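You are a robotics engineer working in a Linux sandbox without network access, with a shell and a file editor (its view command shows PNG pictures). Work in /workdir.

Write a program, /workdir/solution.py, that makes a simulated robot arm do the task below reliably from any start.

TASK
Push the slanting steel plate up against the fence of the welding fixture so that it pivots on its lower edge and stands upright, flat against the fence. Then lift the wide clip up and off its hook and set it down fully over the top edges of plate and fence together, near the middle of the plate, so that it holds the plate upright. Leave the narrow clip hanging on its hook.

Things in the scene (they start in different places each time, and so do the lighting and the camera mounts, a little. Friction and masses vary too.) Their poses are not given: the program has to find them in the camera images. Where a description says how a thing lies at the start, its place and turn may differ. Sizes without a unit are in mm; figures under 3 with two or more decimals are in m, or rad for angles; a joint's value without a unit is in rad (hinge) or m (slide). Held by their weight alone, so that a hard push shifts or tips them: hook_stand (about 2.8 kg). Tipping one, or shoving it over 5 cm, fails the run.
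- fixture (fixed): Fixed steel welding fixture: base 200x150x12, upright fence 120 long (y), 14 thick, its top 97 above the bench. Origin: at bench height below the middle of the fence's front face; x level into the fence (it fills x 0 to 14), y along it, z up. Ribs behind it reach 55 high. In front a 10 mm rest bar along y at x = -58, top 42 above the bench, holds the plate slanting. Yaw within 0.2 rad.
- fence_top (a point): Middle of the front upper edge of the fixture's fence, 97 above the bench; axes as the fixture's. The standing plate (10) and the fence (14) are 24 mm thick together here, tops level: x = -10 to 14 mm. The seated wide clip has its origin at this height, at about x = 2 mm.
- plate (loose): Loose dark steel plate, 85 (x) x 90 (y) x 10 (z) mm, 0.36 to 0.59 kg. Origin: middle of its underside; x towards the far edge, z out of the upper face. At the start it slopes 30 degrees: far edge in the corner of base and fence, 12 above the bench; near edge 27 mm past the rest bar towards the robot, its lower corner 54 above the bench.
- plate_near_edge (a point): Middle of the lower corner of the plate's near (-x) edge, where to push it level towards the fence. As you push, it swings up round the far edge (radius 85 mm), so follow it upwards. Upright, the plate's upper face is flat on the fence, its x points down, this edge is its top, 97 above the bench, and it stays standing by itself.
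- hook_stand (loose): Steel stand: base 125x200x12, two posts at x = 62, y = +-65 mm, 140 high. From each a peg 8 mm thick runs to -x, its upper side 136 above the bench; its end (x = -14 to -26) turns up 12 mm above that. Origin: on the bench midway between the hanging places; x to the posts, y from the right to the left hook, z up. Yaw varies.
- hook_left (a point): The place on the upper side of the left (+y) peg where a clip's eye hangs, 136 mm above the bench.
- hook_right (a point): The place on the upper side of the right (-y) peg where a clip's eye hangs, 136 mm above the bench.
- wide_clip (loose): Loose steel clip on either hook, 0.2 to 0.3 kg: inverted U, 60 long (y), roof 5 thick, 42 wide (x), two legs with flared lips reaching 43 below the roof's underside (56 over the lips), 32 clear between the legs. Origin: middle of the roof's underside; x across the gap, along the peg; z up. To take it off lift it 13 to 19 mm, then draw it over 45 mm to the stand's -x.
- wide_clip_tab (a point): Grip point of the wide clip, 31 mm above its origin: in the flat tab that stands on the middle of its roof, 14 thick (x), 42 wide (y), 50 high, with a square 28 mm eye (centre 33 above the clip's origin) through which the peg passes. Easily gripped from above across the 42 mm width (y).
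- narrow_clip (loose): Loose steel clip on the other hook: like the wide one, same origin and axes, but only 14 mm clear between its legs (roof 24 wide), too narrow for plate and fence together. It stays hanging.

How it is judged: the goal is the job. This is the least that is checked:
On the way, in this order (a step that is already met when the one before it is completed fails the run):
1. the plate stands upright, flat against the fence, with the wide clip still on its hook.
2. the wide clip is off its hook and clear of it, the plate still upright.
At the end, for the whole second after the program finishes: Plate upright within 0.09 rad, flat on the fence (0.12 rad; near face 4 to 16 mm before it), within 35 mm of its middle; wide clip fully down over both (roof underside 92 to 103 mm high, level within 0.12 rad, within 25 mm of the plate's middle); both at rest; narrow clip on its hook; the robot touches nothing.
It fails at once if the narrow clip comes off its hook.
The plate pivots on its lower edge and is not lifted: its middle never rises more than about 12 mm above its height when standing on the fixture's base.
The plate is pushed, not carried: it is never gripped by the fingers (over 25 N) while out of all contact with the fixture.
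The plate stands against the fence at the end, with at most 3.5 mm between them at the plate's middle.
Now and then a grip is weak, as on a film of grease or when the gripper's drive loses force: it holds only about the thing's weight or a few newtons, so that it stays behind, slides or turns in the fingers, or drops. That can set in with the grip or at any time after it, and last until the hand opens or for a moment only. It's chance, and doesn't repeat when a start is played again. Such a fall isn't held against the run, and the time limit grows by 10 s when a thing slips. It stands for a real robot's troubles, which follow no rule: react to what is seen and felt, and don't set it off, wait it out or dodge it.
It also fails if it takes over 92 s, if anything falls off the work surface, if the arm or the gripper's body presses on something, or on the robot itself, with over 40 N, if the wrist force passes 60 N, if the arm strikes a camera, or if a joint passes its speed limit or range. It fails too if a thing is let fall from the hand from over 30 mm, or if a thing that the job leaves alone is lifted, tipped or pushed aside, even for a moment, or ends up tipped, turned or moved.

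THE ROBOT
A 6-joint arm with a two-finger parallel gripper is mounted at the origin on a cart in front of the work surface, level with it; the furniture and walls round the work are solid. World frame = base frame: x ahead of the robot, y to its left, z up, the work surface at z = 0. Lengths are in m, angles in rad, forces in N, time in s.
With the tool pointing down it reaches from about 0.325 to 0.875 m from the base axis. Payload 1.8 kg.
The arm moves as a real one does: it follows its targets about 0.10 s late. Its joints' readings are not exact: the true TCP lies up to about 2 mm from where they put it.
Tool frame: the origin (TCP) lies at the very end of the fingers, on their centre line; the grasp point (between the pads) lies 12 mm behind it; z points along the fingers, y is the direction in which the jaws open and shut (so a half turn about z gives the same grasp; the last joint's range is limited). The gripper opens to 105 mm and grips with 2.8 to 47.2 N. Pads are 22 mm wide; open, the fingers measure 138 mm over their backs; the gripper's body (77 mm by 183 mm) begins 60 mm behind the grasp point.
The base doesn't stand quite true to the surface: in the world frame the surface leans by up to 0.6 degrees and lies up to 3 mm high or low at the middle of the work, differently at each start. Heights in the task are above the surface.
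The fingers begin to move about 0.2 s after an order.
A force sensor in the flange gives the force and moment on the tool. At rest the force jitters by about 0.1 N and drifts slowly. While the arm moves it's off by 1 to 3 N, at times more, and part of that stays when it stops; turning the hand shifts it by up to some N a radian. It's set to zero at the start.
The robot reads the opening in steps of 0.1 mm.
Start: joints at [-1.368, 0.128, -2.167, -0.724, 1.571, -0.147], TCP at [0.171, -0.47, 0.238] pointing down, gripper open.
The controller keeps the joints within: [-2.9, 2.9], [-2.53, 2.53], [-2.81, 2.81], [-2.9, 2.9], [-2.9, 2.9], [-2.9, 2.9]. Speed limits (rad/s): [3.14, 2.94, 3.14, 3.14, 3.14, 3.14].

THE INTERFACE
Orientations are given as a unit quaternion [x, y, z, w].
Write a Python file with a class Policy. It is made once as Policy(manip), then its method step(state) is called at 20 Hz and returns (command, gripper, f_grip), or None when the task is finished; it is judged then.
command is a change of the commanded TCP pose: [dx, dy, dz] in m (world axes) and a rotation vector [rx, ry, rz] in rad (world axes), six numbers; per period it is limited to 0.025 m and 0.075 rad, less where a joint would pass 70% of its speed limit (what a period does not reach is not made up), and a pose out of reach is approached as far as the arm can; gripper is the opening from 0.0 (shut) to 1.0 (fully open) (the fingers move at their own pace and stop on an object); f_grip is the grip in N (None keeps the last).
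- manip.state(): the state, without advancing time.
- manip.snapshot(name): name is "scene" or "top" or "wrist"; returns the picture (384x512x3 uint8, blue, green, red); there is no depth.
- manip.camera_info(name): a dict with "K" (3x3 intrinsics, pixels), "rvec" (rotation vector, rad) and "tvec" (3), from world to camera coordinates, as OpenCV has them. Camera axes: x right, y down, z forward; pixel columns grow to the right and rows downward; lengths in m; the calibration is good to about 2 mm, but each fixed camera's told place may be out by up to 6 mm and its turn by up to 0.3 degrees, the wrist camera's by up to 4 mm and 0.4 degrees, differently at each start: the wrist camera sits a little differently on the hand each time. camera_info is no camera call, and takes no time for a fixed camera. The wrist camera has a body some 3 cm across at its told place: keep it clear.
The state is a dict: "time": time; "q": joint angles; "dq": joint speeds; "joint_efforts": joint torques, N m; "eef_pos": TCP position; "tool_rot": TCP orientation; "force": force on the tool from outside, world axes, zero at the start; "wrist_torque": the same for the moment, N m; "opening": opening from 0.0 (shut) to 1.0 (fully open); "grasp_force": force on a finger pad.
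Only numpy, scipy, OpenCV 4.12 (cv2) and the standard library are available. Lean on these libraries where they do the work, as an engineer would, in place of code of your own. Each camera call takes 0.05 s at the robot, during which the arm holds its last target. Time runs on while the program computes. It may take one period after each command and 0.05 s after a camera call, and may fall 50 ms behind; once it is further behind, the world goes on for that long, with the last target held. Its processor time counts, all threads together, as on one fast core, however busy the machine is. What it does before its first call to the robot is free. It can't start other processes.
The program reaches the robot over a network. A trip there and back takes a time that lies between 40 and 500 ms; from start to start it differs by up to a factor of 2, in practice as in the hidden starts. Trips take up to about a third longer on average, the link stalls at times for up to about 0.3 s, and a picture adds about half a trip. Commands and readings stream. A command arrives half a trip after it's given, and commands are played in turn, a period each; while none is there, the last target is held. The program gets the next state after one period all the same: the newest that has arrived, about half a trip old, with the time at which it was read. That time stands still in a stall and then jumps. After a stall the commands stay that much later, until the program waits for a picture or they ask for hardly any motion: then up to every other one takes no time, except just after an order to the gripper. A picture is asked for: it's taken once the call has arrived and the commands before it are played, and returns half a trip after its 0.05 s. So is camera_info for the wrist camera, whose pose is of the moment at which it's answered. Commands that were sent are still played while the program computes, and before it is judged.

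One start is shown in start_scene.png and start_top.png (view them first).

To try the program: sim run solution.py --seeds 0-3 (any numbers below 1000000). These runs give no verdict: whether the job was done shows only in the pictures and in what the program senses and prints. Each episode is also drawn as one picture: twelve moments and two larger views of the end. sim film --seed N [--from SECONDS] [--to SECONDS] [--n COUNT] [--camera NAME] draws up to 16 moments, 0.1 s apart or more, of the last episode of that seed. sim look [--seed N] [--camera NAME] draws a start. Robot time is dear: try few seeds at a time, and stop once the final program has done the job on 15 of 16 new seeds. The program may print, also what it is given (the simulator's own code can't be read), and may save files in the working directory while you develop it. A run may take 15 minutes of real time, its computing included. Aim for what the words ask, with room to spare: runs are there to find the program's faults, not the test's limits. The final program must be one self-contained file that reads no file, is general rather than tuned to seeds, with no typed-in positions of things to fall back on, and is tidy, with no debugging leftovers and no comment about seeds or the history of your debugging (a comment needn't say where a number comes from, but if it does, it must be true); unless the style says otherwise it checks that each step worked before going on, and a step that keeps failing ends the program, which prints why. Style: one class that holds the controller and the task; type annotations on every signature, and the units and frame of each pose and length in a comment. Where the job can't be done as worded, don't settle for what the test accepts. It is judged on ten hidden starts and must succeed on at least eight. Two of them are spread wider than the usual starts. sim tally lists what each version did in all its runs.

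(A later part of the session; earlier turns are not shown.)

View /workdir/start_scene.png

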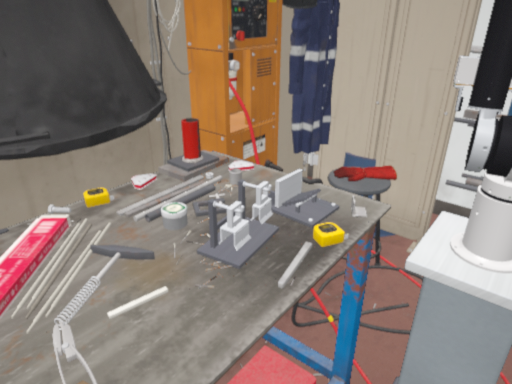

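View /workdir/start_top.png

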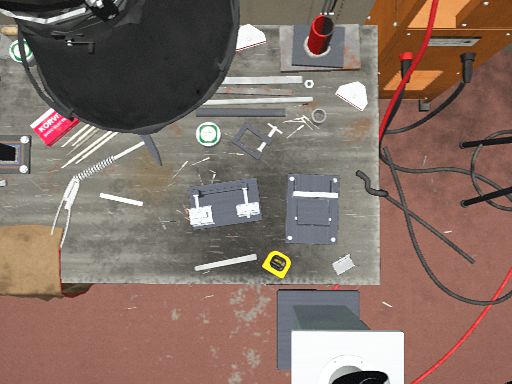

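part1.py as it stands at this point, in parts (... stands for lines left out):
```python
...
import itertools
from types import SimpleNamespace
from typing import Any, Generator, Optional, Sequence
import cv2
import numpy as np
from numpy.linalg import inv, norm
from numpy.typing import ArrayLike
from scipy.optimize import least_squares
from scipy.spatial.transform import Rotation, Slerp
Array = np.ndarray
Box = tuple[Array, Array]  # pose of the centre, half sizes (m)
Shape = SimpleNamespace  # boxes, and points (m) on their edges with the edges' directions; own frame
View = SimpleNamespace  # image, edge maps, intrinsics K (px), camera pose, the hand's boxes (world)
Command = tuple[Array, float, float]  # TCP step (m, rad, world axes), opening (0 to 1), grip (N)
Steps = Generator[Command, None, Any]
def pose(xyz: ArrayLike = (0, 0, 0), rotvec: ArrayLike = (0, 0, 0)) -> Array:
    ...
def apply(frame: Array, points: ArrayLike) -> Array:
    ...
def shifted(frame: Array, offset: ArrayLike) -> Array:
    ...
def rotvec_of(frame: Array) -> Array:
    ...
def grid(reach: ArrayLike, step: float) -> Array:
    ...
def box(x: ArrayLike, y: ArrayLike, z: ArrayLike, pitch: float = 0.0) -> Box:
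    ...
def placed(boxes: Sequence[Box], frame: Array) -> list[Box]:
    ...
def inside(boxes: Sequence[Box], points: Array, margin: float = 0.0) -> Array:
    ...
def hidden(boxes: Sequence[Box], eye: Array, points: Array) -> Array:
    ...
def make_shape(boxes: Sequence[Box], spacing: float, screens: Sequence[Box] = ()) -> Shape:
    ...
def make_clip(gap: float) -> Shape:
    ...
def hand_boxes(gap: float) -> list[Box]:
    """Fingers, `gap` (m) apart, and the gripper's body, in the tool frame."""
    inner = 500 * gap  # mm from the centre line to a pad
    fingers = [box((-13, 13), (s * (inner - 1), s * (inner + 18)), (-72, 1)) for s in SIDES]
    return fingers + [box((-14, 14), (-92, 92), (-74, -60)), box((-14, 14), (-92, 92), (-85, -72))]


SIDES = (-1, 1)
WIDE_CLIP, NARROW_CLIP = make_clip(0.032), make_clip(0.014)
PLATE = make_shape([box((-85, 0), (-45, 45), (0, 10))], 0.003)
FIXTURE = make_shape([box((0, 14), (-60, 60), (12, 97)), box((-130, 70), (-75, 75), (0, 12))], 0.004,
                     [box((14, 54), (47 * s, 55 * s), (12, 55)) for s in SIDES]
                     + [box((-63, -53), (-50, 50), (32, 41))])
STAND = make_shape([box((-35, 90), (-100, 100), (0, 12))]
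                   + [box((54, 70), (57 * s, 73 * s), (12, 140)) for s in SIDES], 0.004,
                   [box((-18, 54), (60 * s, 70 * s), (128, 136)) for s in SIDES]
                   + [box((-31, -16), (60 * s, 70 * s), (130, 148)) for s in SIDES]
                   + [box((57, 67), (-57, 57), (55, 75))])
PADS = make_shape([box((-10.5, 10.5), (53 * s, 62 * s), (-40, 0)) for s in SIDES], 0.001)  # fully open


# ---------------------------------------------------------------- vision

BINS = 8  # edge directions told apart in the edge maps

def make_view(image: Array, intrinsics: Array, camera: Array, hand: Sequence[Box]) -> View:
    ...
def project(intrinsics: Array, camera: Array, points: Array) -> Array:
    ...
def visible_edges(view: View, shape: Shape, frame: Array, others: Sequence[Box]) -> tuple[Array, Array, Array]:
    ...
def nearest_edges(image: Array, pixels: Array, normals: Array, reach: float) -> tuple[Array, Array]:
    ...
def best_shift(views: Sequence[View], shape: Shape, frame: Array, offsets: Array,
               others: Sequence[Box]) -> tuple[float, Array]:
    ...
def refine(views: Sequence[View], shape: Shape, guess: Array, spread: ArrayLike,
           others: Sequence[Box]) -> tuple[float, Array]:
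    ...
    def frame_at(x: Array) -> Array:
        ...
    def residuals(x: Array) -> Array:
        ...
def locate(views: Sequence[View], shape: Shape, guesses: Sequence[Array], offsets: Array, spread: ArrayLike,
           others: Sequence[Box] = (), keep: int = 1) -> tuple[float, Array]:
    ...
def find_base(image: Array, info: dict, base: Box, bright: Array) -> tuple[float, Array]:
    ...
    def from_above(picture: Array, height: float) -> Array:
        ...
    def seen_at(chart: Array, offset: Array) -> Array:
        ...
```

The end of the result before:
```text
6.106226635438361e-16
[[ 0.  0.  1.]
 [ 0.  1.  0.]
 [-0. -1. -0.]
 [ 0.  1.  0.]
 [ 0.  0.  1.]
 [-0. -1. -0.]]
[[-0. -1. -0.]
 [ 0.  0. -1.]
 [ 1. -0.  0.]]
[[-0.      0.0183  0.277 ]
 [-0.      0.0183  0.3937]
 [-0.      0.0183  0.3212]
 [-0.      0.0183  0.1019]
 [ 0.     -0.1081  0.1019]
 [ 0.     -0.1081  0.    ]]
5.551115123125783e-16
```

```bash
cd /workdir; python3 - <<'E'
s=open('part1.py').read()
s=s.replace("box((-10.5, 10.5), (53 * s, 62 * s), (-40, 0))","box((-10.2, 10.2), (52.8 * s, 61.8 * s), (-45, 0))")
s=s.replace("[box((-14, 14), (-92, 92), (-74, -60)), box((-14, 14), (-92, 92), (-85, -72))]","[box((-16, 16), (-92, 92), (-115, -70)), box((-39, 39), (-92, 92), (-150, -115))]")
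s=s.replace('''def grid(''','''def joint_angles(tcp: Array) -> Array:
    """The joint angles (rad, elbow up) for TCP pose `tcp`; infinite if it is out of reach."""
    side, shoulder, upper, fore, wrist, hand = 0.0732, 0.277, 0.3937, 0.3212, 0.2038, 0.2162  # links, m
    x, y, z = apply(tcp, (0, 0, -hand))
    radius = np.sqrt(max(x * x + y * y - side ** 2, 0))
    swing = np.arctan2(y, x) - np.arctan2(side, radius)
    turn = pose(rotvec=(0, 0, -swing))[:3, :3] @ tcp[:3, :3] @ [[0, 0, 1], [-1, 0, 0], [0, -1, 0]]
    pitch, bend, roll = Rotation.from_matrix(turn).as_euler("YZY")
    out, up = radius - wrist * np.sin(pitch), z - shoulder - wrist * np.cos(pitch)
    cosine = (out ** 2 + up ** 2 - upper ** 2 - fore ** 2) / (2 * upper * fore)
    if abs(cosine) > 0.98:
        return np.full(6, np.inf)
    elbow = np.arccos(cosine)
    lift = np.arctan2(out, up) - np.arctan2(fore * np.sin(elbow), upper + fore * cosine)
    return np.array([swing, lift, -elbow, pitch - lift - elbow, bend, -roll])


def reachable(tcp: Array) -> bool:
    """Whether the arm can take TCP pose `tcp` with a little room left in every joint."""
    return bool((np.abs(joint_angles(tcp)) < (2.85, 2.48, 2.76, 2.85, 2.85, 2.85)).all())


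def grid(''',1)
open('part1.py','w').write(s)
E
cat > part2.py <<'E'
# ---------------------------------------------------------------- controller and task

PERIOD = 0.05  # s
FULL_GAP = 0.105  # m between the pads when open
GRIP_FORCE = 45.0  # N
DOWN = pose(rotvec=(np.pi, 0, 0))  # tool in a z-up frame: pointing down, camera on the +x side
FINGER_HALF_WIDTH = 0.011  # m, along tool x
TRAVEL_HEIGHT = 0.20  # m, world z of the TCP at which the empty hand clears stand and fixture
EYE_TOP = 0.047  # m, clip z of the side of the eye that rests on the peg
LIP_DEPTH = 0.043  # m, how far a clip's lips reach below its origin
FENCE_HEIGHT = 0.097  # m, fixture z
MIN_MATCH = 0.45  # least share of a model's edges that a fit must find
ATTEMPTS = 4

FIXTURE_BRIGHT = np.array([(0.007, y, FENCE_HEIGHT) for y in np.linspace(-0.055, 0.055, 8)]  # fence and bolts
                          + [(x, 0.063 * s, 0.016) for x in (-0.118, 0.058) for s in SIDES])  # m, fixture frame
STAND_BRIGHT = np.array([(x, 0.065 * s, 0.136) for x in (0.0, 0.02, 0.04) for s in SIDES]  # pegs and clips
                        + [(0.0, y * s, 0.094) for y in (0.045, 0.085) for s in SIDES])  # m, stand frame


class Policy:
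    """Runs the task as a generator that yields one command per period."""

    def __init__(self, manip: Any) -> None:
        self.manip = manip
        self.state: dict = {}
        self.target = np.eye(4)  # commanded TCP pose
        self.gap = FULL_GAP  # commanded distance between the pads, m
        self.intrinsics = np.eye(3)  # wrist camera, px
        self.mount = np.eye(4)  # wrist camera in the tool frame
        self.fixture = np.eye(4)  # poses of the things as last seen
        self.plate = np.eye(4)
        self.stand = np.eye(4)
        self.narrow_clip = np.eye(4)
        self.clip = np.eye(4)  # the wide one
        self.hanging = np.eye(4)  # pose of the wide clip on its hook
        self.held = np.eye(4)  # wide clip in the tool frame
        self.held_width: Optional[float] = None  # m between the pads while they hold the clip
        self.steps = self.run()

    def step(self, state: dict) -> Optional[Command]:
        self.state = state
        try:
            return next(self.steps, None)
        except RuntimeError as error:
            print(f"Stopped at {state['time']:.1f} s: {error}")
            return None

    # ---- the task

    def run(self) -> Steps:
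        self.target = self.tcp()
        self.calibrate_wrist_camera()
        self.survey()
        yield from self.measure_fixture()
        yield from self.raise_plate()
        yield from self.measure_stand()
        for _ in range(ATTEMPTS):
            trouble = (yield from self.pick_clip()) or (yield from self.carry_clip()) or (yield from self.seat_clip())
            if trouble:
                print(f"At {self.state['time']:.1f} s: {trouble}")
            yield from self.let_go()
            yield from self.find_clip()
            if not self.plate_upright():
                yield from self.raise_plate()
            elif self.clip_seated():
                print("Done: the plate stands against the fence with the wide clip over both")
                return
        raise RuntimeError(f"the wide clip is not seated after {ATTEMPTS} attempts")

    def calibrate_wrist_camera(self) -> None:
        """Correct the camera's told mount by where it sees the open finger pads."""
        info = self.manip.camera_info("wrist")
        self.intrinsics = np.array(info["K"])
        told = inv(pose(info["tvec"], info["rvec"]) @ self.tcp())  # camera in the tool frame
        view = make_view(self.manip.snapshot("wrist"), self.intrinsics, told, [])
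        match, pads = locate([view], PADS, [pose()], grid([0.005] * 3, 0.001), [0.002] * 3 + [0.003] * 3)
        if match < MIN_MATCH:
            raise RuntimeError("the wrist camera does not show the finger pads")
        self.mount = inv(pads) @ told

    def survey(self) -> None:
        """Find fixture and stand roughly with the top camera."""
        image, info = self.manip.snapshot("top"), self.manip.camera_info("top")
        fixture_score, self.fixture = find_base(image, info, FIXTURE.boxes[1], FIXTURE_BRIGHT)
        stand_score, self.stand = find_base(image, info, STAND.boxes[0], STAND_BRIGHT)
        if min(fixture_score, stand_score) < 0.6:
            raise RuntimeError("the top camera does not show both the fixture and the hook stand")

    def measure_fixture(self) -> Steps:
        """Swing over to the fixture and measure it and the plate."""
        centre = self.fixture @ pose((-0.025, 0, 0.05))
        midway = (self.target[:2, 3] + centre[:2, 3]) / 2
        midway *= norm(self.target[:2, 3]) / norm(midway)  # go round the base, not past it
        via = pose((*midway, self.target[2, 3]), (0, 0, np.arctan2(midway[1], midway[0]))) @ DOWN
        views = yield from self.look_at(centre, (-0.05, 0.05), [via])
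        self.fixture = self.fit_on_bench(views, FIXTURE, self.fixture, "fixture",
                                         placed(PLATE.boxes, self.plate_at(np.pi / 6)))
        self.fit_plate(views, [])

    def measure_stand(self) -> Steps:
        """Measure the stand and both clips, and tell which is the wide one."""
        views = yield from self.look_at(self.stand @ pose((0.005, 0, 0.1)), (-0.05, 0.05))

        def on_hook(side: int) -> Array:
            return self.stand @ pose((0, 0.065 * side, 0.136 - EYE_TOP))

        clips = [b for side in SIDES for b in placed(WIDE_CLIP.boxes, on_hook(side))]
        self.stand = self.fit_on_bench(views, STAND, self.stand, "hook stand", clips)
        fits = [(self.fit_hanging(views, WIDE_CLIP, on_hook(side)),
                 self.fit_hanging(views, NARROW_CLIP, on_hook(-side))) for side in SIDES]
        (match, self.clip), (_, self.narrow_clip) = max(fits, key=lambda pair: pair[0][0] + pair[1][0])
        if match < MIN_MATCH:
            raise RuntimeError("the wide clip is not seen on either hook")
        self.hanging = self.clip

    def raise_plate(self) -> Steps:
        """Push the plate upright, and look whether it stands."""
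        for _ in range(ATTEMPTS):
            yield from self.push_plate()
            views = yield from self.look_at(self.fixture @ pose((-0.03, 0, 0.06)), (0.04,))
            self.fit_plate(views, [])
            if self.plate_upright():
                return
        raise RuntimeError(f"the plate is not upright after {ATTEMPTS} pushes")

    def push_plate(self) -> Steps:
        """Push the plate's near edge along its arc with the fingers' sides, then press it home."""
        y = apply(inv(self.fixture), self.plate[:3, 3])[1]  # m, fixture frame

        def fingers(x: float, z: float) -> Array:
            """TCP pose with the fingers' front at x and their ends at z (m, fixture frame)."""
            return self.fixture @ pose((x - FINGER_HALF_WIDTH, y, z)) @ DOWN

        slopes = np.linspace(self.plate_slope() - 0.13, 1.5, 16)
        edge_x, edge_z = -0.010 * np.sin(slopes) - 0.085 * np.cos(slopes), 0.012 + 0.085 * np.sin(slopes)
        # The fingers rise faster than the edge, so that friction helps it up and cannot jam it.
        ends_z = edge_z - 0.010 - 0.2 * (FENCE_HEIGHT - edge_z)
        self.gap = 0.02
        start_x = edge_x[0] - 0.008
        yield from self.travel([fingers(start_x - 0.01, 0.15), fingers(start_x, ends_z[0])], 0.2)
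        if (yield from self.move([fingers(x, z) for x, z in zip(edge_x, ends_z)], 0.04, 25)):
            yield from self.move([fingers(-0.007, ends_z[-1])], 0.006, 4)
        back = shifted(self.target, -0.015 * self.fixture[:3, 0])
        yield from self.move([back, self.raised(back, 0.13)], 0.1, settle=False)
        self.gap = FULL_GAP

    def pick_clip(self) -> Steps:
        """Grip the wide clip by its tab and lift it free. Returns what went wrong, if anything."""
        hooked = self.clip_hooked()
        grasp, width = self.plan_grasp(hooked)
        self.gap = width + 0.024
        before = grasp @ pose((0, 0, -0.06))
        yield from self.travel([*self.turning_points(before), self.raised(before, TRAVEL_HEIGHT - 0.03), before])
        yield from self.wait_for_fingers()
        if not (yield from self.move([grasp], 0.06, 8)):
            return "the fingers met something on the way to the clip"
        self.gap = 0.0
        yield from self.wait_for_fingers()
        if abs(self.measured_gap() - width) > 0.008:
            return "the fingers did not close on the clip's tab"
        self.held_width, self.held = self.measured_gap(), inv(self.tcp()) @ self.clip
        if hooked:
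            return (yield from self.unhook())
        yield from self.move([shifted(self.target, (0, 0, 0.02))], 0.05, 20)
        return None if self.slip() < 0.008 else "the clip stayed behind"

    def unhook(self) -> Steps:
        """Lift the gripped clip and draw it over the peg's end. Returns what went wrong, if anything."""
        gripped = self.target
        if not np.isfinite(self.slip()):
            return "the clip is not seen between the fingers"
        lifted = shifted(gripped, (0, 0, 0.016))
        if not (yield from self.move([lifted], 0.04, 12)) or self.slip() > 0.0025:
            yield from self.move([gripped], 0.02, 5)
            return "the clip did not come up with the fingers"
        if not (yield from self.move([shifted(lifted, -0.068 * self.stand[:3, 0])], 0.06, 7)):
            if not self.clip_lost():
                yield from self.move([lifted], 0.06)
                yield from self.move([gripped], 0.02, 5)
            return "the clip did not come over the end of the peg"
        return None if np.isfinite(self.slip()) else "the clip was lost at the hook"

    def carry_clip(self) -> Steps:
        """Bring the clip above its seat. Returns what went wrong, if anything."""
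        start = self.target @ inv(inv(self.held))
        for clearance in (0.025, 0.075):  # m of the lips above the fence: past the stand, else over it
            above = self.over_seat(clearance)
            path = [self.raised(start, above[2, 3]) @ inv(self.held), above @ inv(self.held)]
            corner = apply(inv(self.stand), path[0][:3, 3])  # m, stand frame
            if corner[0] < -0.05 and corner[1] > -0.125:
                path.insert(1, shifted(path[0], (-0.125 - corner[1]) * self.stand[:3, 1]))
            if not any(self.collides(WIDE_CLIP, tcp @ self.held, 0.006) for tcp in self.interpolate(path, 0.3)):
                break
        path[-1:-1] = self.turning_points(path[-1], path[-2])
        if not (yield from self.move(path, 0.2, 20)):
            return "the clip fell on the way" if self.clip_lost() else "the clip met something on the way"
        return None

    def seat_clip(self) -> Steps:
        """Lower the clip over plate and fence. Returns what went wrong, if anything."""
        for _ in range(ATTEMPTS):
            if not np.isfinite(self.slip()):
                return "the clip was lost above the fence"
            yield from self.move([self.over_seat(0.008) @ inv(self.held)], 0.06, 10)
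            if (yield from self.move([self.over_seat(0.005 - LIP_DEPTH) @ inv(self.held)], 0.035, 8)):
                yield from self.move([self.over_seat(-0.003 - LIP_DEPTH) @ inv(self.held)], 0.006, 3)
                return None
            if self.clip_lost():
                return "the clip slipped out while it was lowered"
            yield from self.move([self.over_seat(0.015) @ inv(self.held)], 0.06)
        return "the clip does not go down over plate and fence"

    def let_go(self) -> Steps:
        """Open the fingers and draw them back."""
        if self.held_width is not None:
            self.clip = self.tcp() @ self.held
        self.gap = min((self.held_width or self.measured_gap()) + 0.024, FULL_GAP)
        self.held_width = None
        yield from self.wait_for_fingers()
        back = self.target @ pose((0, 0, -0.05))
        yield from self.move([back, self.raised(back, TRAVEL_HEIGHT - 0.02)], 0.15, settle=False)
        self.gap = FULL_GAP

    def find_clip(self) -> Steps:
        """Look where the wide clip is now: on the fence, on its hook, or fallen."""
        last = self.clip[:3, 3]
        yaw = np.arctan2(last[1], last[0])
        views = yield from self.look_at(pose((*last[:2], 0.08), (0, 0, yaw)), (-0.04, 0.04))
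        scene = self.scene_boxes()
        fits = [locate(views, WIDE_CLIP, [self.over_seat(-LIP_DEPTH)], grid((0.006, 0.04, 0.006), 0.002),
                       [0.004] * 3 + [0.1] * 3, scene),
                self.fit_hanging(views, WIDE_CLIP, self.hanging)]
        match, self.clip = max(fits, key=lambda fit: fit[0])
        if match < MIN_MATCH:
            raise RuntimeError("the wide clip is nowhere to be seen")
        if self.clip_seated():
            self.fit_plate(views, placed(WIDE_CLIP.boxes, self.clip))

    # ---- what is where

    def plate_at(self, slope: float) -> Array:
        """Pose of the plate in the middle of the fixture's corner, at `slope` (rad) from level."""
        return self.fixture @ pose((-0.010 * np.sin(slope), 0, 0.012), (0, slope, 0))

    def plate_slope(self) -> float:
        """The plate's angle (rad) from level."""
        return float(rotvec_of(inv(self.fixture) @ self.plate)[1])

    def plate_upright(self) -> bool:
        gap = -apply(inv(self.fixture) @ self.plate, (-0.0425, 0, 0.010))[0]  # m, at the plate's middle
        return abs(self.plate_slope() - np.pi / 2) < 0.06 and gap < 0.0025

    def over_seat(self, clearance: float) -> Array:
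        """Pose of the clip over the plate's middle, its lips `clearance` (m) above the fence's top."""
        y = np.clip(apply(inv(self.fixture), self.plate[:3, 3])[1], -0.012, 0.012)  # m, clear of the ribs
        seat = self.fixture @ pose((0.002, y, FENCE_HEIGHT + LIP_DEPTH + clearance))
        return seat

    def clip_seated(self) -> bool:
        clip = inv(self.fixture) @ self.clip  # fixture frame
        plate_y = apply(inv(self.fixture), self.plate[:3, 3])[1]
        error = np.abs(clip[:3, 3] - (0.002, plate_y, FENCE_HEIGHT))
        return bool((error < (0.007, 0.02, 0.004)).all() and clip[2, 2] > np.cos(0.09))

    def clip_hooked(self) -> bool:
        eye = apply(inv(self.hanging) @ self.clip, (0, 0, EYE_TOP))  # m, frame of the hanging clip
        return bool((np.abs(eye - (0.01, 0, EYE_TOP)) < (0.045, 0.02, 0.02)).all())

    def scene(self) -> list[tuple[Shape, Array]]:
        """Shapes and poses of the things other than the wide clip."""
        return [(FIXTURE, self.fixture), (PLATE, self.plate), (STAND, self.stand), (NARROW_CLIP, self.narrow_clip)]

    def scene_boxes(self) -> list[Box]:
        return [b for shape, frame in self.scene() for b in placed(shape.boxes, frame)]

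    def collides(self, shape: Shape, frame: Array, margin: float) -> bool:
        """Whether a shape at pose `frame` comes within `margin` (m) of a thing in the scene."""
        return any(inside(placed(other.boxes, at), apply(frame, shape.points), margin).any()
                   or inside(placed(shape.boxes, frame), apply(at, other.points), margin).any()
                   for other, at in self.scene())

    def plan_grasp(self, hooked: bool) -> tuple[Array, float]:
        return shifted(self.stand, apply(self.clip, (0, 0, 0.031)) - self.stand[:3, 3]) @ DOWN @ pose((0, 0, 0.016)), 0.042

    # ---- seeing

    def picture(self) -> View:
        """Take a wrist picture; the arm must be at rest."""
        image = self.manip.snapshot("wrist")
        self.state = self.manip.state()
        tcp = self.tcp()
        return make_view(image, self.intrinsics, tcp @ self.mount, placed(hand_boxes(self.measured_gap()), tcp))

    def look_at(self, centre: Array, sideways: Sequence[float], via: Sequence[Array] = ()) -> Steps:
        """Return views of the z-up pose `centre` from above, one for each offset (m) along its y."""
        views = []
        for offset in sideways:
            for lean in (0.25, 0.15, 0.05, -0.05, -0.15):  # rad towards the robot, less if the elbow needs it
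                tcp = centre @ pose((0, offset, 0), (0, -lean, 0)) @ DOWN
                sight = (tcp @ self.mount)[:3, :3] @ (0, -0.08, 1)  # world; passes above the fingers
                tcp = shifted(tcp, -tcp[:3, :3] @ self.mount[:3, 3])
                tcp = shifted(tcp, sight * (TRAVEL_HEIGHT - tcp[2, 3]) / sight[2])
                if reachable(tcp):
                    break
            yield from self.travel([tcp] if views else [*via, tcp])
            views.append(self.picture())
        return views

    @staticmethod
    def fit_on_bench(views: Sequence[View], shape: Shape, rough: Array, name: str, others: Sequence[Box]) -> Array:
        """Exact pose of a thing that stands on the bench near the pose `rough`."""
        guesses = [rough @ pose((0, 0, z), (0, 0, yaw)) for yaw in (-0.04, -0.02, 0, 0.02, 0.04) for z in (-0.003, 0.003)]
        match, frame = locate(views, shape, guesses, grid((0.02, 0.02, 0), 0.002),
                              [0.004] * 3 + [0.003, 0.003, 0.03], others, keep=2)
        if match < MIN_MATCH:
            raise RuntimeError(f"the wrist camera does not show the {name} where the top camera did")
        return frame

    def fit_plate(self, views: Sequence[View], others: Sequence[Box]) -> None:
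        """Measure the plate, which either slants on the rest bar or stands."""
        guesses = [self.plate_at(slope) for slope in (np.pi / 6, np.pi / 2)]
        match, self.plate = locate(views, PLATE, guesses, grid((0.0015, 0.03, 0), 0.0015) @ self.fixture[:3, :3].T,
                                   [0.001, 0.004, 0.001, 0.005, 0.02, 0.005],
                                   [*placed(FIXTURE.boxes, self.fixture), *others], keep=2)
        if match < MIN_MATCH:
            raise RuntimeError("the plate is not seen on the fixture")

    def fit_hanging(self, views: Sequence[View], shape: Shape, guess: Array) -> tuple[float, Array]:
        """Match and pose of a clip that hangs on the peg near the pose `guess`."""
        guesses = [guess @ pose(rotvec=(0, 0, yaw)) for yaw in (-0.1, 0, 0.1)]
        return locate(views, shape, guesses, grid((0.015, 0.009, 0), 0.0015) @ self.stand[:3, :3].T,
                      [0.003] * 3 + [0.03, 0.03, 0.1], placed(STAND.boxes, self.stand))

    def slip(self) -> float:
        """Measure the clip in the hand again; returns how far (m) its tab has moved, infinite if it is gone."""
        view = self.picture()
        tcp, tab = self.tcp(), (0, 0, 0.031)
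        expected = tcp @ self.held
        pivot = tcp @ pose((0, 0, -0.012))
        guesses = [pivot @ pose(rotvec=(0, turn, 0)) @ inv(pivot) @ expected for turn in np.linspace(-0.3, 0.3, 7)]
        offsets = (grid((0.006, 0, 0.02), 0.001) + (0, 0, 0.015)) @ tcp[:3, :3].T
        match, clip = locate([view], WIDE_CLIP, guesses, offsets, [0.003] * 3 + [0.05] * 3, self.scene_boxes(), keep=2)
        if match < MIN_MATCH or self.clip_lost():
            return np.inf
        self.held = inv(tcp) @ clip
        return float(norm(apply(clip, tab) - apply(expected, tab)))

    # ---- moving

    def tcp(self) -> Array:
        """Measured TCP pose."""
        return pose(self.state["eef_pos"], Rotation.from_quat(self.state["tool_rot"]).as_rotvec())

    def measured_gap(self) -> float:
        """Distance (m) between the pads."""
        return self.state["opening"] * FULL_GAP

    def clip_lost(self) -> bool:
        return self.held_width is not None and self.measured_gap() < self.held_width - 0.008

    @staticmethod
    def raised(frame: Array, height: float) -> Array:
        """Pose `frame` lifted to at least `height` (m, world z)."""
        return shifted(frame, (0, 0, max(height - frame[2, 3], 0)))

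    def turning_points(self, goal: Array, start: Optional[Array] = None) -> list[Array]:
        return []

    @staticmethod
    def interpolate(path: Sequence[Array], speed: float) -> list[Array]:
        """TCP poses, one per period, along the poses `path` at up to `speed` (m/s), with rounded corners."""
        path = np.array(path)
        turns = Rotation.from_matrix(path[:, :3, :3])
        durations = np.maximum(norm(np.diff(path[:, :3, 3], axis=0), axis=1) / speed,
                               (turns[1:] * turns[:-1].inv()).magnitude() / 1.2)  # at most 1.2 rad/s
        knots = np.r_[0, np.cumsum(durations + 1e-6)]
        ramp = 6 if speed > 0.1 else 3  # periods
        times = np.clip(np.arange(2 - ramp, np.ceil(knots[-1] / PERIOD) + ramp) * PERIOD, 0, knots[-1])
        tracks = [times] + [np.interp(times, knots, path[:, axis, 3]) for axis in range(3)]
        times, *xyz = (np.convolve(track, np.ones(ramp) / ramp, "valid") for track in tracks)
        rotvecs = Slerp(knots, turns)(np.minimum(times, knots[-1])).as_rotvec()
        return [pose(position, rotvec) for position, rotvec in zip(np.transpose(xyz), rotvecs)]

    def command(self, goal: Array) -> Command:
        """The command that takes the commanded TCP pose to `goal`."""
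        change = np.r_[goal[:3, 3] - self.target[:3, 3], rotvec_of(goal @ inv(self.target))]
        self.target = goal
        return change, self.gap / FULL_GAP, GRIP_FORCE

    def move(self, path: Sequence[Array], speed: float, force_limit: float = np.inf, settle: bool = True) -> Steps:
        """Follow TCP poses at `speed` (m/s); returns whether the end was reached.

        It stops early if the force changes by `force_limit` (N) or the clip leaves the fingers.
        """
        goals = self.interpolate([self.target, *path], speed)
        if not all(reachable(goal) for goal in goals):
            raise RuntimeError("a move would take the arm out of its reach")
        rest_force = np.array(self.state["force"])
        for goal in goals:
            # The controller drops motion that is too fast for a joint, so such steps are split.
            parts = int(np.abs(joint_angles(goal) - joint_angles(self.target)).max() / (1.7 * PERIOD)) + 1
            start, change = self.target, inv(self.target) @ goal
            for share in np.arange(1, parts + 1) / parts:
                yield self.command(start @ pose(share * change[:3, 3], share * rotvec_of(change)))
                if self.clip_lost():
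                    return False
                if norm(self.state["force"] - rest_force) > force_limit:
                    yield from self.move([self.tcp()], 0.1)  # back to where the force was felt
                    return False
        if settle:
            yield from self.settle()
        return True

    def travel(self, path: Sequence[Array], speed: float = 0.35) -> Steps:
        """Follow TCP poses through free space at `speed` (m/s)."""
        if not (yield from self.move(path, speed, 30)):
            raise RuntimeError("the hand met an obstacle in what should be free space")

    def settle(self) -> Steps:
        """Wait, for 1.5 s at most, until the arm rests at the commanded pose."""
        for _ in range(30):
            yield self.command(self.target)
            if norm(self.state["eef_pos"] - self.target[:3, 3]) < 0.001 and np.abs(self.state["dq"]).max() < 0.015:
                return

    def wait_for_fingers(self) -> Steps:
        """Wait, for 2.5 s at most, until the fingers are at the commanded gap or have shut on something."""
        gaps = []
        for _ in range(50):
            gaps.append(self.measured_gap())
            gripping = self.gap == 0 and self.state["grasp_force"] > 1 and len(gaps) > 5 and np.ptp(gaps[-5:]) < 3e-4
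            if gripping or abs(gaps[-1] - self.gap) < 0.002:
                return
            yield self.command(self.target)
E
cat > devtail.py <<'E'

import pickle,time,os
np.set_printoptions(precision=1,suppress=True,linewidth=170)
def fmt(T): return f"{T[:3,3]*1e3} {rotvec_of(T)*1e3}"
NAMES={id(v):k for k,v in list(globals().items()) if isinstance(v,SimpleNamespace)}
_loc=locate
VERB=int(open('/workdir/verb').read())
def locate(views,shape,*a,**k):
    t=time.process_time();r=_loc(views,shape,*a,**k)
    if VERB: print(f'      fit {NAMES[id(shape)]} {r[0]:.2f} {fmt(r[1])} cpu {time.process_time()-t:.2f}')
    LOG['fits'].append((NAMES[id(shape)],r,[getattr(v,'n',-1) for v in views]));return r
_fb=find_base
def find_base(*a):
    r=_fb(*a);LOG['top']=a[:2];LOG['fits'].append(('base',r,[]))
    if VERB: print('   base',round(r[0],2),fmt(r[1]))
    return r
_P=Policy
class Policy(_P):
    def __init__(s,m):
        global LOG
        LOG=dict(fits=[],views=[],st=[]);super().__init__(m);s.fn='/workdir/d/r%d.pkl'%(time.time()*1000%1e9);print(s.fn)
    def dump(s):
        LOG['self']={k:v for k,v in s.__dict__.items() if isinstance(v,(np.ndarray,float))};pickle.dump(LOG,open(s.fn,'wb'))
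    def picture(s):
        v=super().picture();v.n=len(LOG['views']);LOG['views'].append((v.image.astype('uint8'),v.K,v.camera,v.hand));return v
    def step(s,st):
        LOG['st'].append((st,s.target))
        try: r=super().step(st)
        except Exception: s.dump();raise
        if r is None:
            print('END clip',fmt(inv(s.fixture)@s.clip),'plate',fmt(inv(s.fixture)@s.plate));s.dump()
        return r
    def slip(s):
        r=super().slip()
        if VERB or r>.002: print(f'   {s.state["time"]:.1f} slip {r*1e3:.1f} held',fmt(DOWN@s.held),round(s.measured_gap()*1e3,1),round(s.state['grasp_force'],1))
        return r
    def move(s,path,speed,force_limit=np.inf,**k):
        n=len(LOG['st']);f=s.state['force'];t=s.state['time'];r=yield from super().move(path,speed,force_limit,**k)
        F=np.array([a['force']-f for a,_ in LOG['st'][n-1:]])
        if VERB: print(f"{t:.1f}-{s.state['time']:.1f} v{speed} lim {force_limit} {r} peak {F[norm(F,axis=1).argmax()]} end {F[-1]} err {(s.state['eef_pos']-s.target[:3,3])*1e3} infix {apply(inv(s.fixture),s.state['eef_pos'])*1e3}")
        return r
E
cat > mk.sh <<'E'
cat part1.py part2.py > solution.py; cat solution.py devtail.py > dev.py
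E
sh mk.sh; echo 1 > verb; python3 -c "
from solution import *
import glob,pickle
for v in pickle.load(open(glob.glob('d/v*')[0],'rb'))['V']:
  s=v[2];print((joint_angles(pose(s['eef_pos'],Rotation.from_quat(s['tool_rot']).as_rotvec()))-s['q']).round(4))
print([p[0,3].round(4) for p in Policy.interpolate([pose(),pose((.1,0,0))],.3)])
" && sim run dev.py --seeds 1
```

```text
[-0.0002 -0.0002 -0.0003 -0.0001  0.     -0.0002]
[-0.0002  0.0001 -0.0003 -0.0004  0.0001 -0.0002]
[-0.0002 -0.0002 -0.0003 -0.0002 -0.     -0.0002]
[-0.0002 -0.0002 -0.0003 -0.0001  0.     -0.0002]
[-0.0002 -0.     -0.0003 -0.0003  0.0001 -0.0002]
[-0.0002 -0.0002 -0.0003  0.      0.     -0.0002]
[-0.0002 -0.0002 -0.0003  0.      0.     -0.0002]
[np.float64(0.0025), np.float64(0.0075), np.float64(0.015), np.float64(0.025), np.float64(0.0375), np.float64(0.0525), np.float64(0.0667), np.float64(0.0783), np.float64(0.0875), np.float64(0.0942), np.float64(0.0983), np.float64(0.1)]
seed 1: ran (47.48 s, 1.1 s of it while the program computed)
  peaks (forces smoothed over 0.04 s; joint_speed as a share of its limit): {'wrist_N': 29.4, 'joint_speed': 0.46}
  printed:
    /workdir/d/r218604472.pkl
          fit PADS 0.76 [-2.8 -2.4 -1.3] [ 0.5 -0.2 -1.1] cpu 0.04
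       base 1.2 [603.  28.   0.] [  0.   0. 160.]
       base 1.25 [450. 250.   0.] [ 0.  0. 80.]
    0.0-4.2 v0.35 lim 30 True peak [0.6 7.2 1. ] end [0.3 6.8 1. ] err [ 0.1 -0.3  0.9] infix [-79.3 -29.5 200.9]
    4.5-5.6 v0.35 lim 30 True peak [-0.3 -2.3 -0.6] end [-0.1 -0.2 -0.5] err [-0.3  0.4 -0.1] infix [-79.6  71.2 199.9]
          fit FIXTURE 0.87 [608.5  22.6  -4.1] [  0.1   6.4 182.3] cpu 0.15
          fit PLATE 0.94 [602.7  20.2   8.6] [-49.5 539.9 177.6] cpu 0.06
    5.9-8.9 v0.2 lim 30 True peak [2.1 0.5 1.4] end [ 1.1  0.2 -0.8] err [ 0.  -0.6  0.9] infix [-101.1   -2.    26. ]
    8.9-12.9 v0.04 lim 25 True peak [-1.6 -0.1 -2.3] end [ 0.3 -0.2  0.3] err [ 0.1 -0.4  0.9] infix [-26.9  -1.7  87.7]
    14.2-14.5 v0.1 lim inf True peak [-17.3  -2.   14.1] end [-17.3  -2.   14.1] err [ 0.1  0.  -0.1] infix [-21.1  -1.7  87.5]
    12.9-14.5 v0.006 lim 4 False peak [-22.8  -1.4  18.4] end [-22.8  -1.4  18.4] err [ 0.1  0.  -0.1] infix [-21.1  -1.7  87.5]
    14.5-15.2 v0.1 lim inf True peak [ 22.2   1.6 -20.4] end [ 22.9   1.8 -19.4] err [ -0.2   1.4 -17.2] infix [-36.4  -0.3 116.7]
    15.2-17.3 v0.35 lim 30 True peak [-1.5 -0.8  2.6] end [-1.3 -0.7  1.9] err [ 0.1 -0.6  1. ] infix [-83.8  60.2 204.5]
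          fit PLATE 1.00 [599.3  18.8   7.7] [-142.5 1571.6  144. ] cpu 0.04
    17.6-19.0 v0.35 lim 30 True peak [ 1.8 -1.4 -0.1] end [ 0.5 -0.8 -0.3] err [-0.2  0.2  0.4] infix [-163.9  228.2  203.3]
    19.3-21.3 v0.35 lim 30 True peak [ 1.  -1.4  0.4] end [-0.2 -0.1  0.2] err [ 0.  -0.4  0.9] infix [-153.6  327.   203.8]
          fit STAND 0.64 [455.3 241.2  -5.4] [ 1.5  6.1 68.1] cpu 0.17
          fit WIDE_CLIP 0.45 [462.8 176.5  86.6] [  5.  -32.4  90.4] cpu 0.06
          fit NARROW_CLIP 0.62 [451.  306.4  86.8] [-3.8 20.4 43.2] cpu 0.05
          fit WIDE_CLIP 0.82 [451.8 306.5  86.3] [-6.2  0.3 53.8] cpu 0.05
          fit NARROW_CLIP 0.81 [460.6 176.3  86.5] [ 4.4  7.1 88.9] cpu 0.06
    21.7-23.2 v0.35 lim 30 True peak [ 2.8  1.7 -1.1] end [ 1.3  1.  -1.3] err [-0.1 -0.5 -0.5] infix [-103.5  307.3  164.1]
    23.2-24.7 v0.06 lim 8 True peak [ 0.5 -0.8 -0. ] end [ 0.5 -0.1  0.3] err [-0.1 -0.9 -0.3] infix [-103.6  307.   104.3]
          fit WIDE_CLIP 0.87 [451.2 306.1  88.1] [ 8.3 25.4 60. ] cpu 0.09
       25.8 slip 1.2 held [ -0.6   0.1 -13.9] [ 7.6 20.7 -8.1] 41.6 45.0
    25.8-27.9 v0.04 lim 12 True peak [ 0.4 -0.3  3.2] end [-0.1 -0.6 -0.3] err [ 0.4 -0.6  1.8] infix [-103.1  307.2  122.4]
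          fit WIDE_CLIP 0.86 [451.6 306.1 105.4] [ 7.7 27.7 62.9] cpu 0.10
       28.2 slip 0.8 held [ -0.4   0.  -13.2] [ 6.7 23.9 -4.5] 41.6 45.0
    28.2-31.1 v0.06 lim 7 True peak [1.4 0.6 1.1] end [0.4 0.5 0.2] err [ 0.1 -0.3  1.3] infix [-171.   315.3  121.9]
          fit WIDE_CLIP 0.93 [383.7 301.7 106.2] [ 7.  28.3 63.9] cpu 0.09
       31.4 slip 0.4 held [ -0.2  -0.1 -12.9] [ 6.1 24.7 -4.5] 41.6 45.0
    31.4-35.7 v0.2 lim 20 True peak [-0.1  1.2  1.9] end [-0.6  0.9  0.6] err [ 0.1 -0.6  0.9] infix [  1.9  -2.5 178.8]
          fit WIDE_CLIP 0.92 [612.   20.5 161.8] [  0.4   6.  184.4] cpu 0.08
       36.0 slip 0.1 held [ -0.2  -0.1 -12.8] [ 6.6 26.5 -2.5] 41.6 45.0
    36.0-37.0 v0.06 lim 10 True peak [ 0.9 -0.2 -0.7] end [ 0.6 -0.2  0.3] err [ 0.4 -0.6 -0.2] infix [  2.2  -2.6 160.6]
    37.0-38.7 v0.035 lim 8 True peak [-0.1 -0.  -0.7] end [-0.2  0.1 -0.4] err [-0.2 -0.5  0.1] infix [  1.6  -2.4 114.9]
    39.6-40.0 v0.1 lim inf True peak [-1.9  0.3  7.3] end [-2.   0.4  6.6] err [ 0.9 -0.1 -0.1] infix [  2.9  -2.7 112.4]
    38.7-40.0 v0.006 lim 3 False peak [-2.6  0.3 11.1] end [-2.7  0.4 10.5] err [ 0.9 -0.1 -0.1] infix [  2.9  -2.7 112.4]
    40.6-41.3 v0.15 lim inf True peak [ 0.8 -0.4 -0.9] end [ 0.1  0.  -0.2] err [ -3.7  -0.7 -21.4] infix [ -3.3  -2.1 162.7]
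    41.3-43.3 v0.35 lim 30 True peak [-1.6 -1.3  1.6] end [-0.5 -0.8  0.9] err [ 0.2 -0.6  1.5] infix [-51.6 -14.7 205.3]
    43.6-45.6 v0.35 lim 30 True peak [ 0.1 -2.1  0.7] end [ 0.1 -0.3 -0.3] err [ 0.1 -0.6  1.1] infix [-39.7  64.4 204.9]
          fit WIDE_CLIP 0.88 [613.   20.8  92.4] [  6.6   9.5 186.4] cpu 0.08
          fit WIDE_CLIP 0.00 [437.5 296.5  86.4] [ -6.2  -0.  -46.2] cpu 0.03
          fit PLATE 0.99 [598.4  18.9   8.3] [-143.4 1580.9  142.1] cpu 0.07
    Done: the plate stands against the fence with the wide clip over both
    END clip [ 3.5 -2.5 96.6] [6.7 2.6 4.1] plate [-10.7  -1.8  12.4] [   0.5 1579.3   -0.8]
seed 1 drawn, picture: /workdir/pics/film_5_1.png
1 run
```

View /workdir/pics/film_5_1.png

```bash
cd /workdir; cat > tr.py <<'E'
from solution import *
import pickle,sys
np.set_printoptions(precision=1,suppress=True,linewidth=170)
L=pickle.load(open(sys.argv[1],'rb'));F=inv(L['self']['fixture'])
for s,t in L['st'][::int(sys.argv[4])]:
    if float(sys.argv[2])<s['time']<float(sys.argv[3]): print(round(s['time'],2),apply(F,s['eef_pos'])*1e3,apply(F,t[:3,3])*1e3,s['force'],np.abs(s['dq']).max().round(3),round(s['opening']*105,1),round(s['grasp_force'],1))
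E
python3 tr.py d/r218604472.pkl 13.4 15 1;  python3 tr.py d/r218604472.pkl 9 12.9 5; python3 tr.py d/r218604472.pkl 25.7 27.6 2
```

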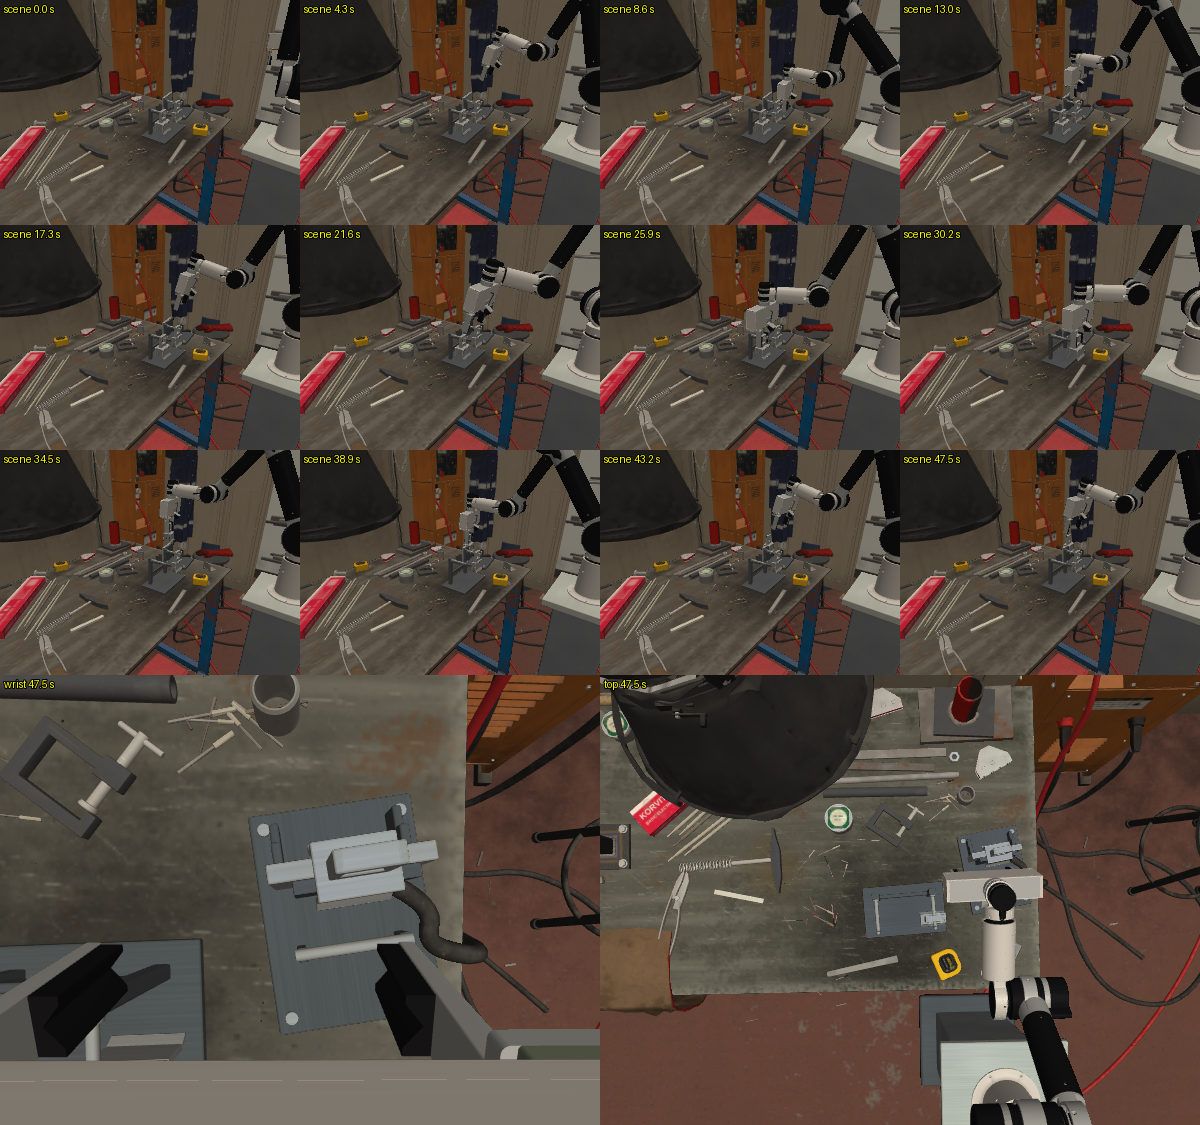

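```text
13.44 [-26.   -2.   87.7] [-24.3  -1.3  86.7] [1.4 6.7 0.3] 0.025 20.0 0.0
13.48 [-25.7  -2.1  87.6] [-24.   -1.3  86.7] [1.6 6.7 0.4] 0.02 20.0 0.0
13.54 [-25.4  -2.2  87.6] [-23.7  -1.3  86.7] [1.7 7.  0.4] 0.019 20.0 0.0
13.58 [-25.2  -2.2  87.6] [-23.4  -1.3  86.7] [1.3 6.8 0.3] 0.021 20.0 0.0
13.65 [-24.8  -2.3  87.6] [-23.1  -1.3  86.7] [1.9 7.  0.2] 0.044 20.0 0.0
13.69 [-24.5  -2.4  87.6] [-22.8  -1.3  86.7] [1.7 7.  0.2] 0.019 20.0 0.0
13.74 [-24.2  -2.3  87.6] [-22.5  -1.3  86.7] [1.8 6.9 0.3] 0.02 20.0 0.0
13.79 [-23.8  -1.9  87.6] [-22.2  -1.3  86.7] [ 1.9  7.2 -0.3] 0.019 20.0 0.0
13.82 [-23.6  -1.7  87.6] [-21.9  -1.3  86.7] [ 1.8  7.2 -0.4] 0.02 20.0 0.0
13.9 [-23.1  -1.5  87.6] [-21.6  -1.3  86.7] [ 1.5  7.3 -0.2] 0.018 20.0 0.0
13.95 [-22.8  -1.5  87.6] [-21.3  -1.3  86.7] [ 1.4  7.1 -0.2] 0.019 20.0 0.0
13.99 [-22.6  -1.5  87.7] [-21.   -1.3  86.7] [ 1.9  7.  -0.1] 0.019 20.0 0.0
14.05 [-22.2  -1.6  87.7] [-20.7  -1.3  86.7] [ 1.6  7.1 -0. ] 0.02 20.0 0.0
14.1 [-21.9  -1.6  87.6] [-20.4  -1.3  86.7] [1.2 7.3 0. ] 0.02 20.0 0.0
14.14 [-21.7  -1.6  87.6] [-20.1  -1.3  86.7] [1.2 7.  0. ] 0.021 20.0 0.0
14.2 [-21.4  -1.7  87.6] [-19.8  -1.3  86.7] [1.7 7.2 0. ] 0.021 20.0 0.0
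14.24 [-21.3  -1.7  87.6] [-19.5  -1.3  86.7] [-3.9  7.2  4.7] 0.015 20.0 2.7
14.29 [-21.2  -1.7  87.6] [-20.1  -1.5  87. ] [-8.9  6.9  9.6] 0.015 20.0 5.3
14.35 [-21.2  -1.7  87.5] [-20.7  -1.6  87.3] [-12.7   5.8  12.3] 0.017 20.0 7.1
14.4 [-21.2  -1.7  87.5] [-21.3  -1.7  87.6] [-16.3   5.7  15. ] 0.02 20.0 8.9
14.44 [-21.1  -1.7  87.5] [-21.3  -1.7  87.6] [-19.4   5.3  16.9] 0.018 20.0 10.4
14.48 [-21.1  -1.7  87.5] [-21.3  -1.7  87.6] [-21.2   5.3  18.8] 0.004 20.0 11.3
14.54 [-21.1  -1.7  87.5] [-22.9  -1.7  87.6] [-20.8   5.2  19.2] 0.001 20.0 11.2
14.59 [-21.1  -1.7  87.5] [-26.3  -1.7  87.6] [-20.8   5.1  19. ] 0.002 20.0 11.2
14.64 [-21.1  -1.7  87.5] [-31.3  -1.7  87.6] [-21.    5.2  19.1] 0.003 20.0 11.2
14.69 [-21.1  -1.7  87.5] [-34.6  -1.7  89.3] [-20.9   4.9  18.8] 0.002 20.0 11.2
14.74 [-21.1  -1.7  87.5] [-36.3  -1.7  92.6] [-21.1   4.9  19.2] 0.001 20.0 11.2
14.79 [-21.2  -1.7  87.5] [-36.3  -1.7  97.6] [-15.5   4.6  18.7] 0.016 20.0 8.7
14.84 [-22.5  -1.2  86.5] [-36.3  -1.7 102.6] [2.  7.1 0.4] 0.143 20.0 0.0
14.9 [-27.    0.1  84.7] [-36.4  -1.7 107.6] [ 2.2  6.7 -0.2] 0.279 20.0 0.0
14.94 [-30.9   1.2  84.1] [-36.4  -1.7 112.6] [ 1.1  6.6 -1.1] 0.263 20.0 0.0
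14.99 [-34.4   2.2  85.9] [-36.4  -1.7 117.6] [ 1.   6.8 -1.6] 0.23 20.0 0.0
9.2 [-101.    -2.    26.1] [-93.5  -1.3  25.8] [1.4 7.1 0.1] 0.015 20.0 0.0
9.45 [-92.9  -2.4  27.7] [-90.   -1.3  34.7] [1.5 6.8 0.2] 0.16 20.0 0.0
9.7 [-91.8  -1.5  31.2] [-86.1  -1.3  43.9] [1.7 7.1 0. ] 0.165 20.0 0.0
9.94 [-87.2  -1.9  43.2] [-81.2  -1.3  52.6] [-0.3  6.8 -2.2] 0.151 20.0 0.8
10.2 [-81.8  -2.   52.7] [-75.3  -1.3  60.7] [ 0.6  6.7 -1.3] 0.154 20.0 0.7
10.43 [-76.3  -2.1  60.5] [-68.5  -1.3  68. ] [ 0.4  6.8 -0.9] 0.155 20.0 0.6
10.69 [-69.3  -2.1  68.1] [-60.7  -1.3  74.3] [ 0.4  6.4 -1.5] 0.151 20.0 0.5
10.94 [-61.6  -2.1  74.6] [-52.2  -1.3  79.5] [ 0.7  7.  -0.9] 0.144 20.0 0.4
11.19 [-53.1  -1.9  79.9] [-43.   -1.3  83.3] [ 0.6  6.9 -0.5] 0.133 20.0 0.3
11.44 [-44.   -1.9  84.1] [-33.3  -1.3  85.8] [ 1.   6.2 -0.7] 0.127 20.0 0.2
11.69 [-33.5  -2.2  89.2] [-27.   -1.3  86.7] [ 0.9  6.8 -0.7] 0.132 20.0 0.1
11.93 [-26.2  -2.2  90.3] [-27.   -1.3  86.7] [1.8 6.6 0.3] 0.041 20.0 0.0
12.19 [-26.8  -1.9  88. ] [-27.   -1.3  86.7] [1.7 6.8 0.3] 0.003 20.0 0.0
12.45 [-26.9  -1.7  87.8] [-27.   -1.3  86.7] [1.8 6.5 0.5] 0.002 20.0 0.0
12.68 [-26.9  -1.7  87.7] [-27.   -1.3  86.7] [1.7 6.7 0.4] 0.004 20.0 0.0
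25.98 [-103.3  307.1  105.4] [-103.3  307.9  106.6] [ 2.2  6.8 -2.8] 0.002 41.6 45.0
26.08 [-103.3  307.1  105.4] [-103.3  307.9  110.6] [ 2.2  6.5 -2.4] 0.003 41.6 45.0
26.18 [-103.1  307.2  106.1] [-103.4  307.9  114.6] [ 2.   6.7 -3.2] 0.035 41.6 45.0
26.27 [-102.9  307.3  109. ] [-103.4  307.9  118.6] [ 2.5  6.3 -2.8] 0.142 41.6 45.0
26.38 [-104.1  306.9  112.5] [-103.4  307.9  120.6] [ 1.9  6.5 -3.2] 0.145 41.6 45.0
26.48 [-105.3  306.6  116.4] [-103.4  307.9  120.6] [ 2.   6.5 -3. ] 0.14 41.6 45.0
26.58 [-105.7  306.5  119.5] [-103.4  307.9  120.6] [ 1.9  6.3 -2.9] 0.071 41.6 45.0
26.66 [-104.7  306.8  121.3] [-103.4  307.9  120.6] [ 2.2  6.2 -2.2] 0.032 41.6 45.0
26.77 [-104.1  307.   121.7] [-103.4  307.9  120.6] [ 1.8  6.1 -2.5] 0.01 41.6 45.0
26.8 [-103.9  307.   121.8] [-103.4  307.9  120.6] [ 1.6  6.  -2.4] 0.01 41.6 45.0
26.98 [-103.4  307.1  122.1] [-103.4  307.9  120.6] [ 1.8  6.3 -2.8] 0.005 41.6 45.0
27.08 [-103.3  307.2  122.2] [-103.4  307.9  120.6] [ 1.9  6.  -2.8] 0.005 41.6 45.0
27.18 [-103.2  307.2  122.3] [-103.4  307.9  120.6] [ 1.9  6.1 -2.7] 0.002 41.6 45.0
27.28 [-103.1  307.2  122.3] [-103.4  307.9  120.6] [ 1.7  5.9 -2.9] 0.002 41.6 45.0
27.38 [-103.1  307.2  122.4] [-103.4  307.9  120.6] [ 1.7  6.1 -2.9] 0.003 41.6 45.0
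27.47 [-103.1  307.2  122.4] [-103.4  307.9  120.6] [ 1.6  6.1 -2.8] 0.003 41.6 45.0
27.57 [-103.1  307.2  122.4] [-103.4  307.9  120.6] [ 1.9  6.2 -2.9] 0.002 41.6 45.0
```

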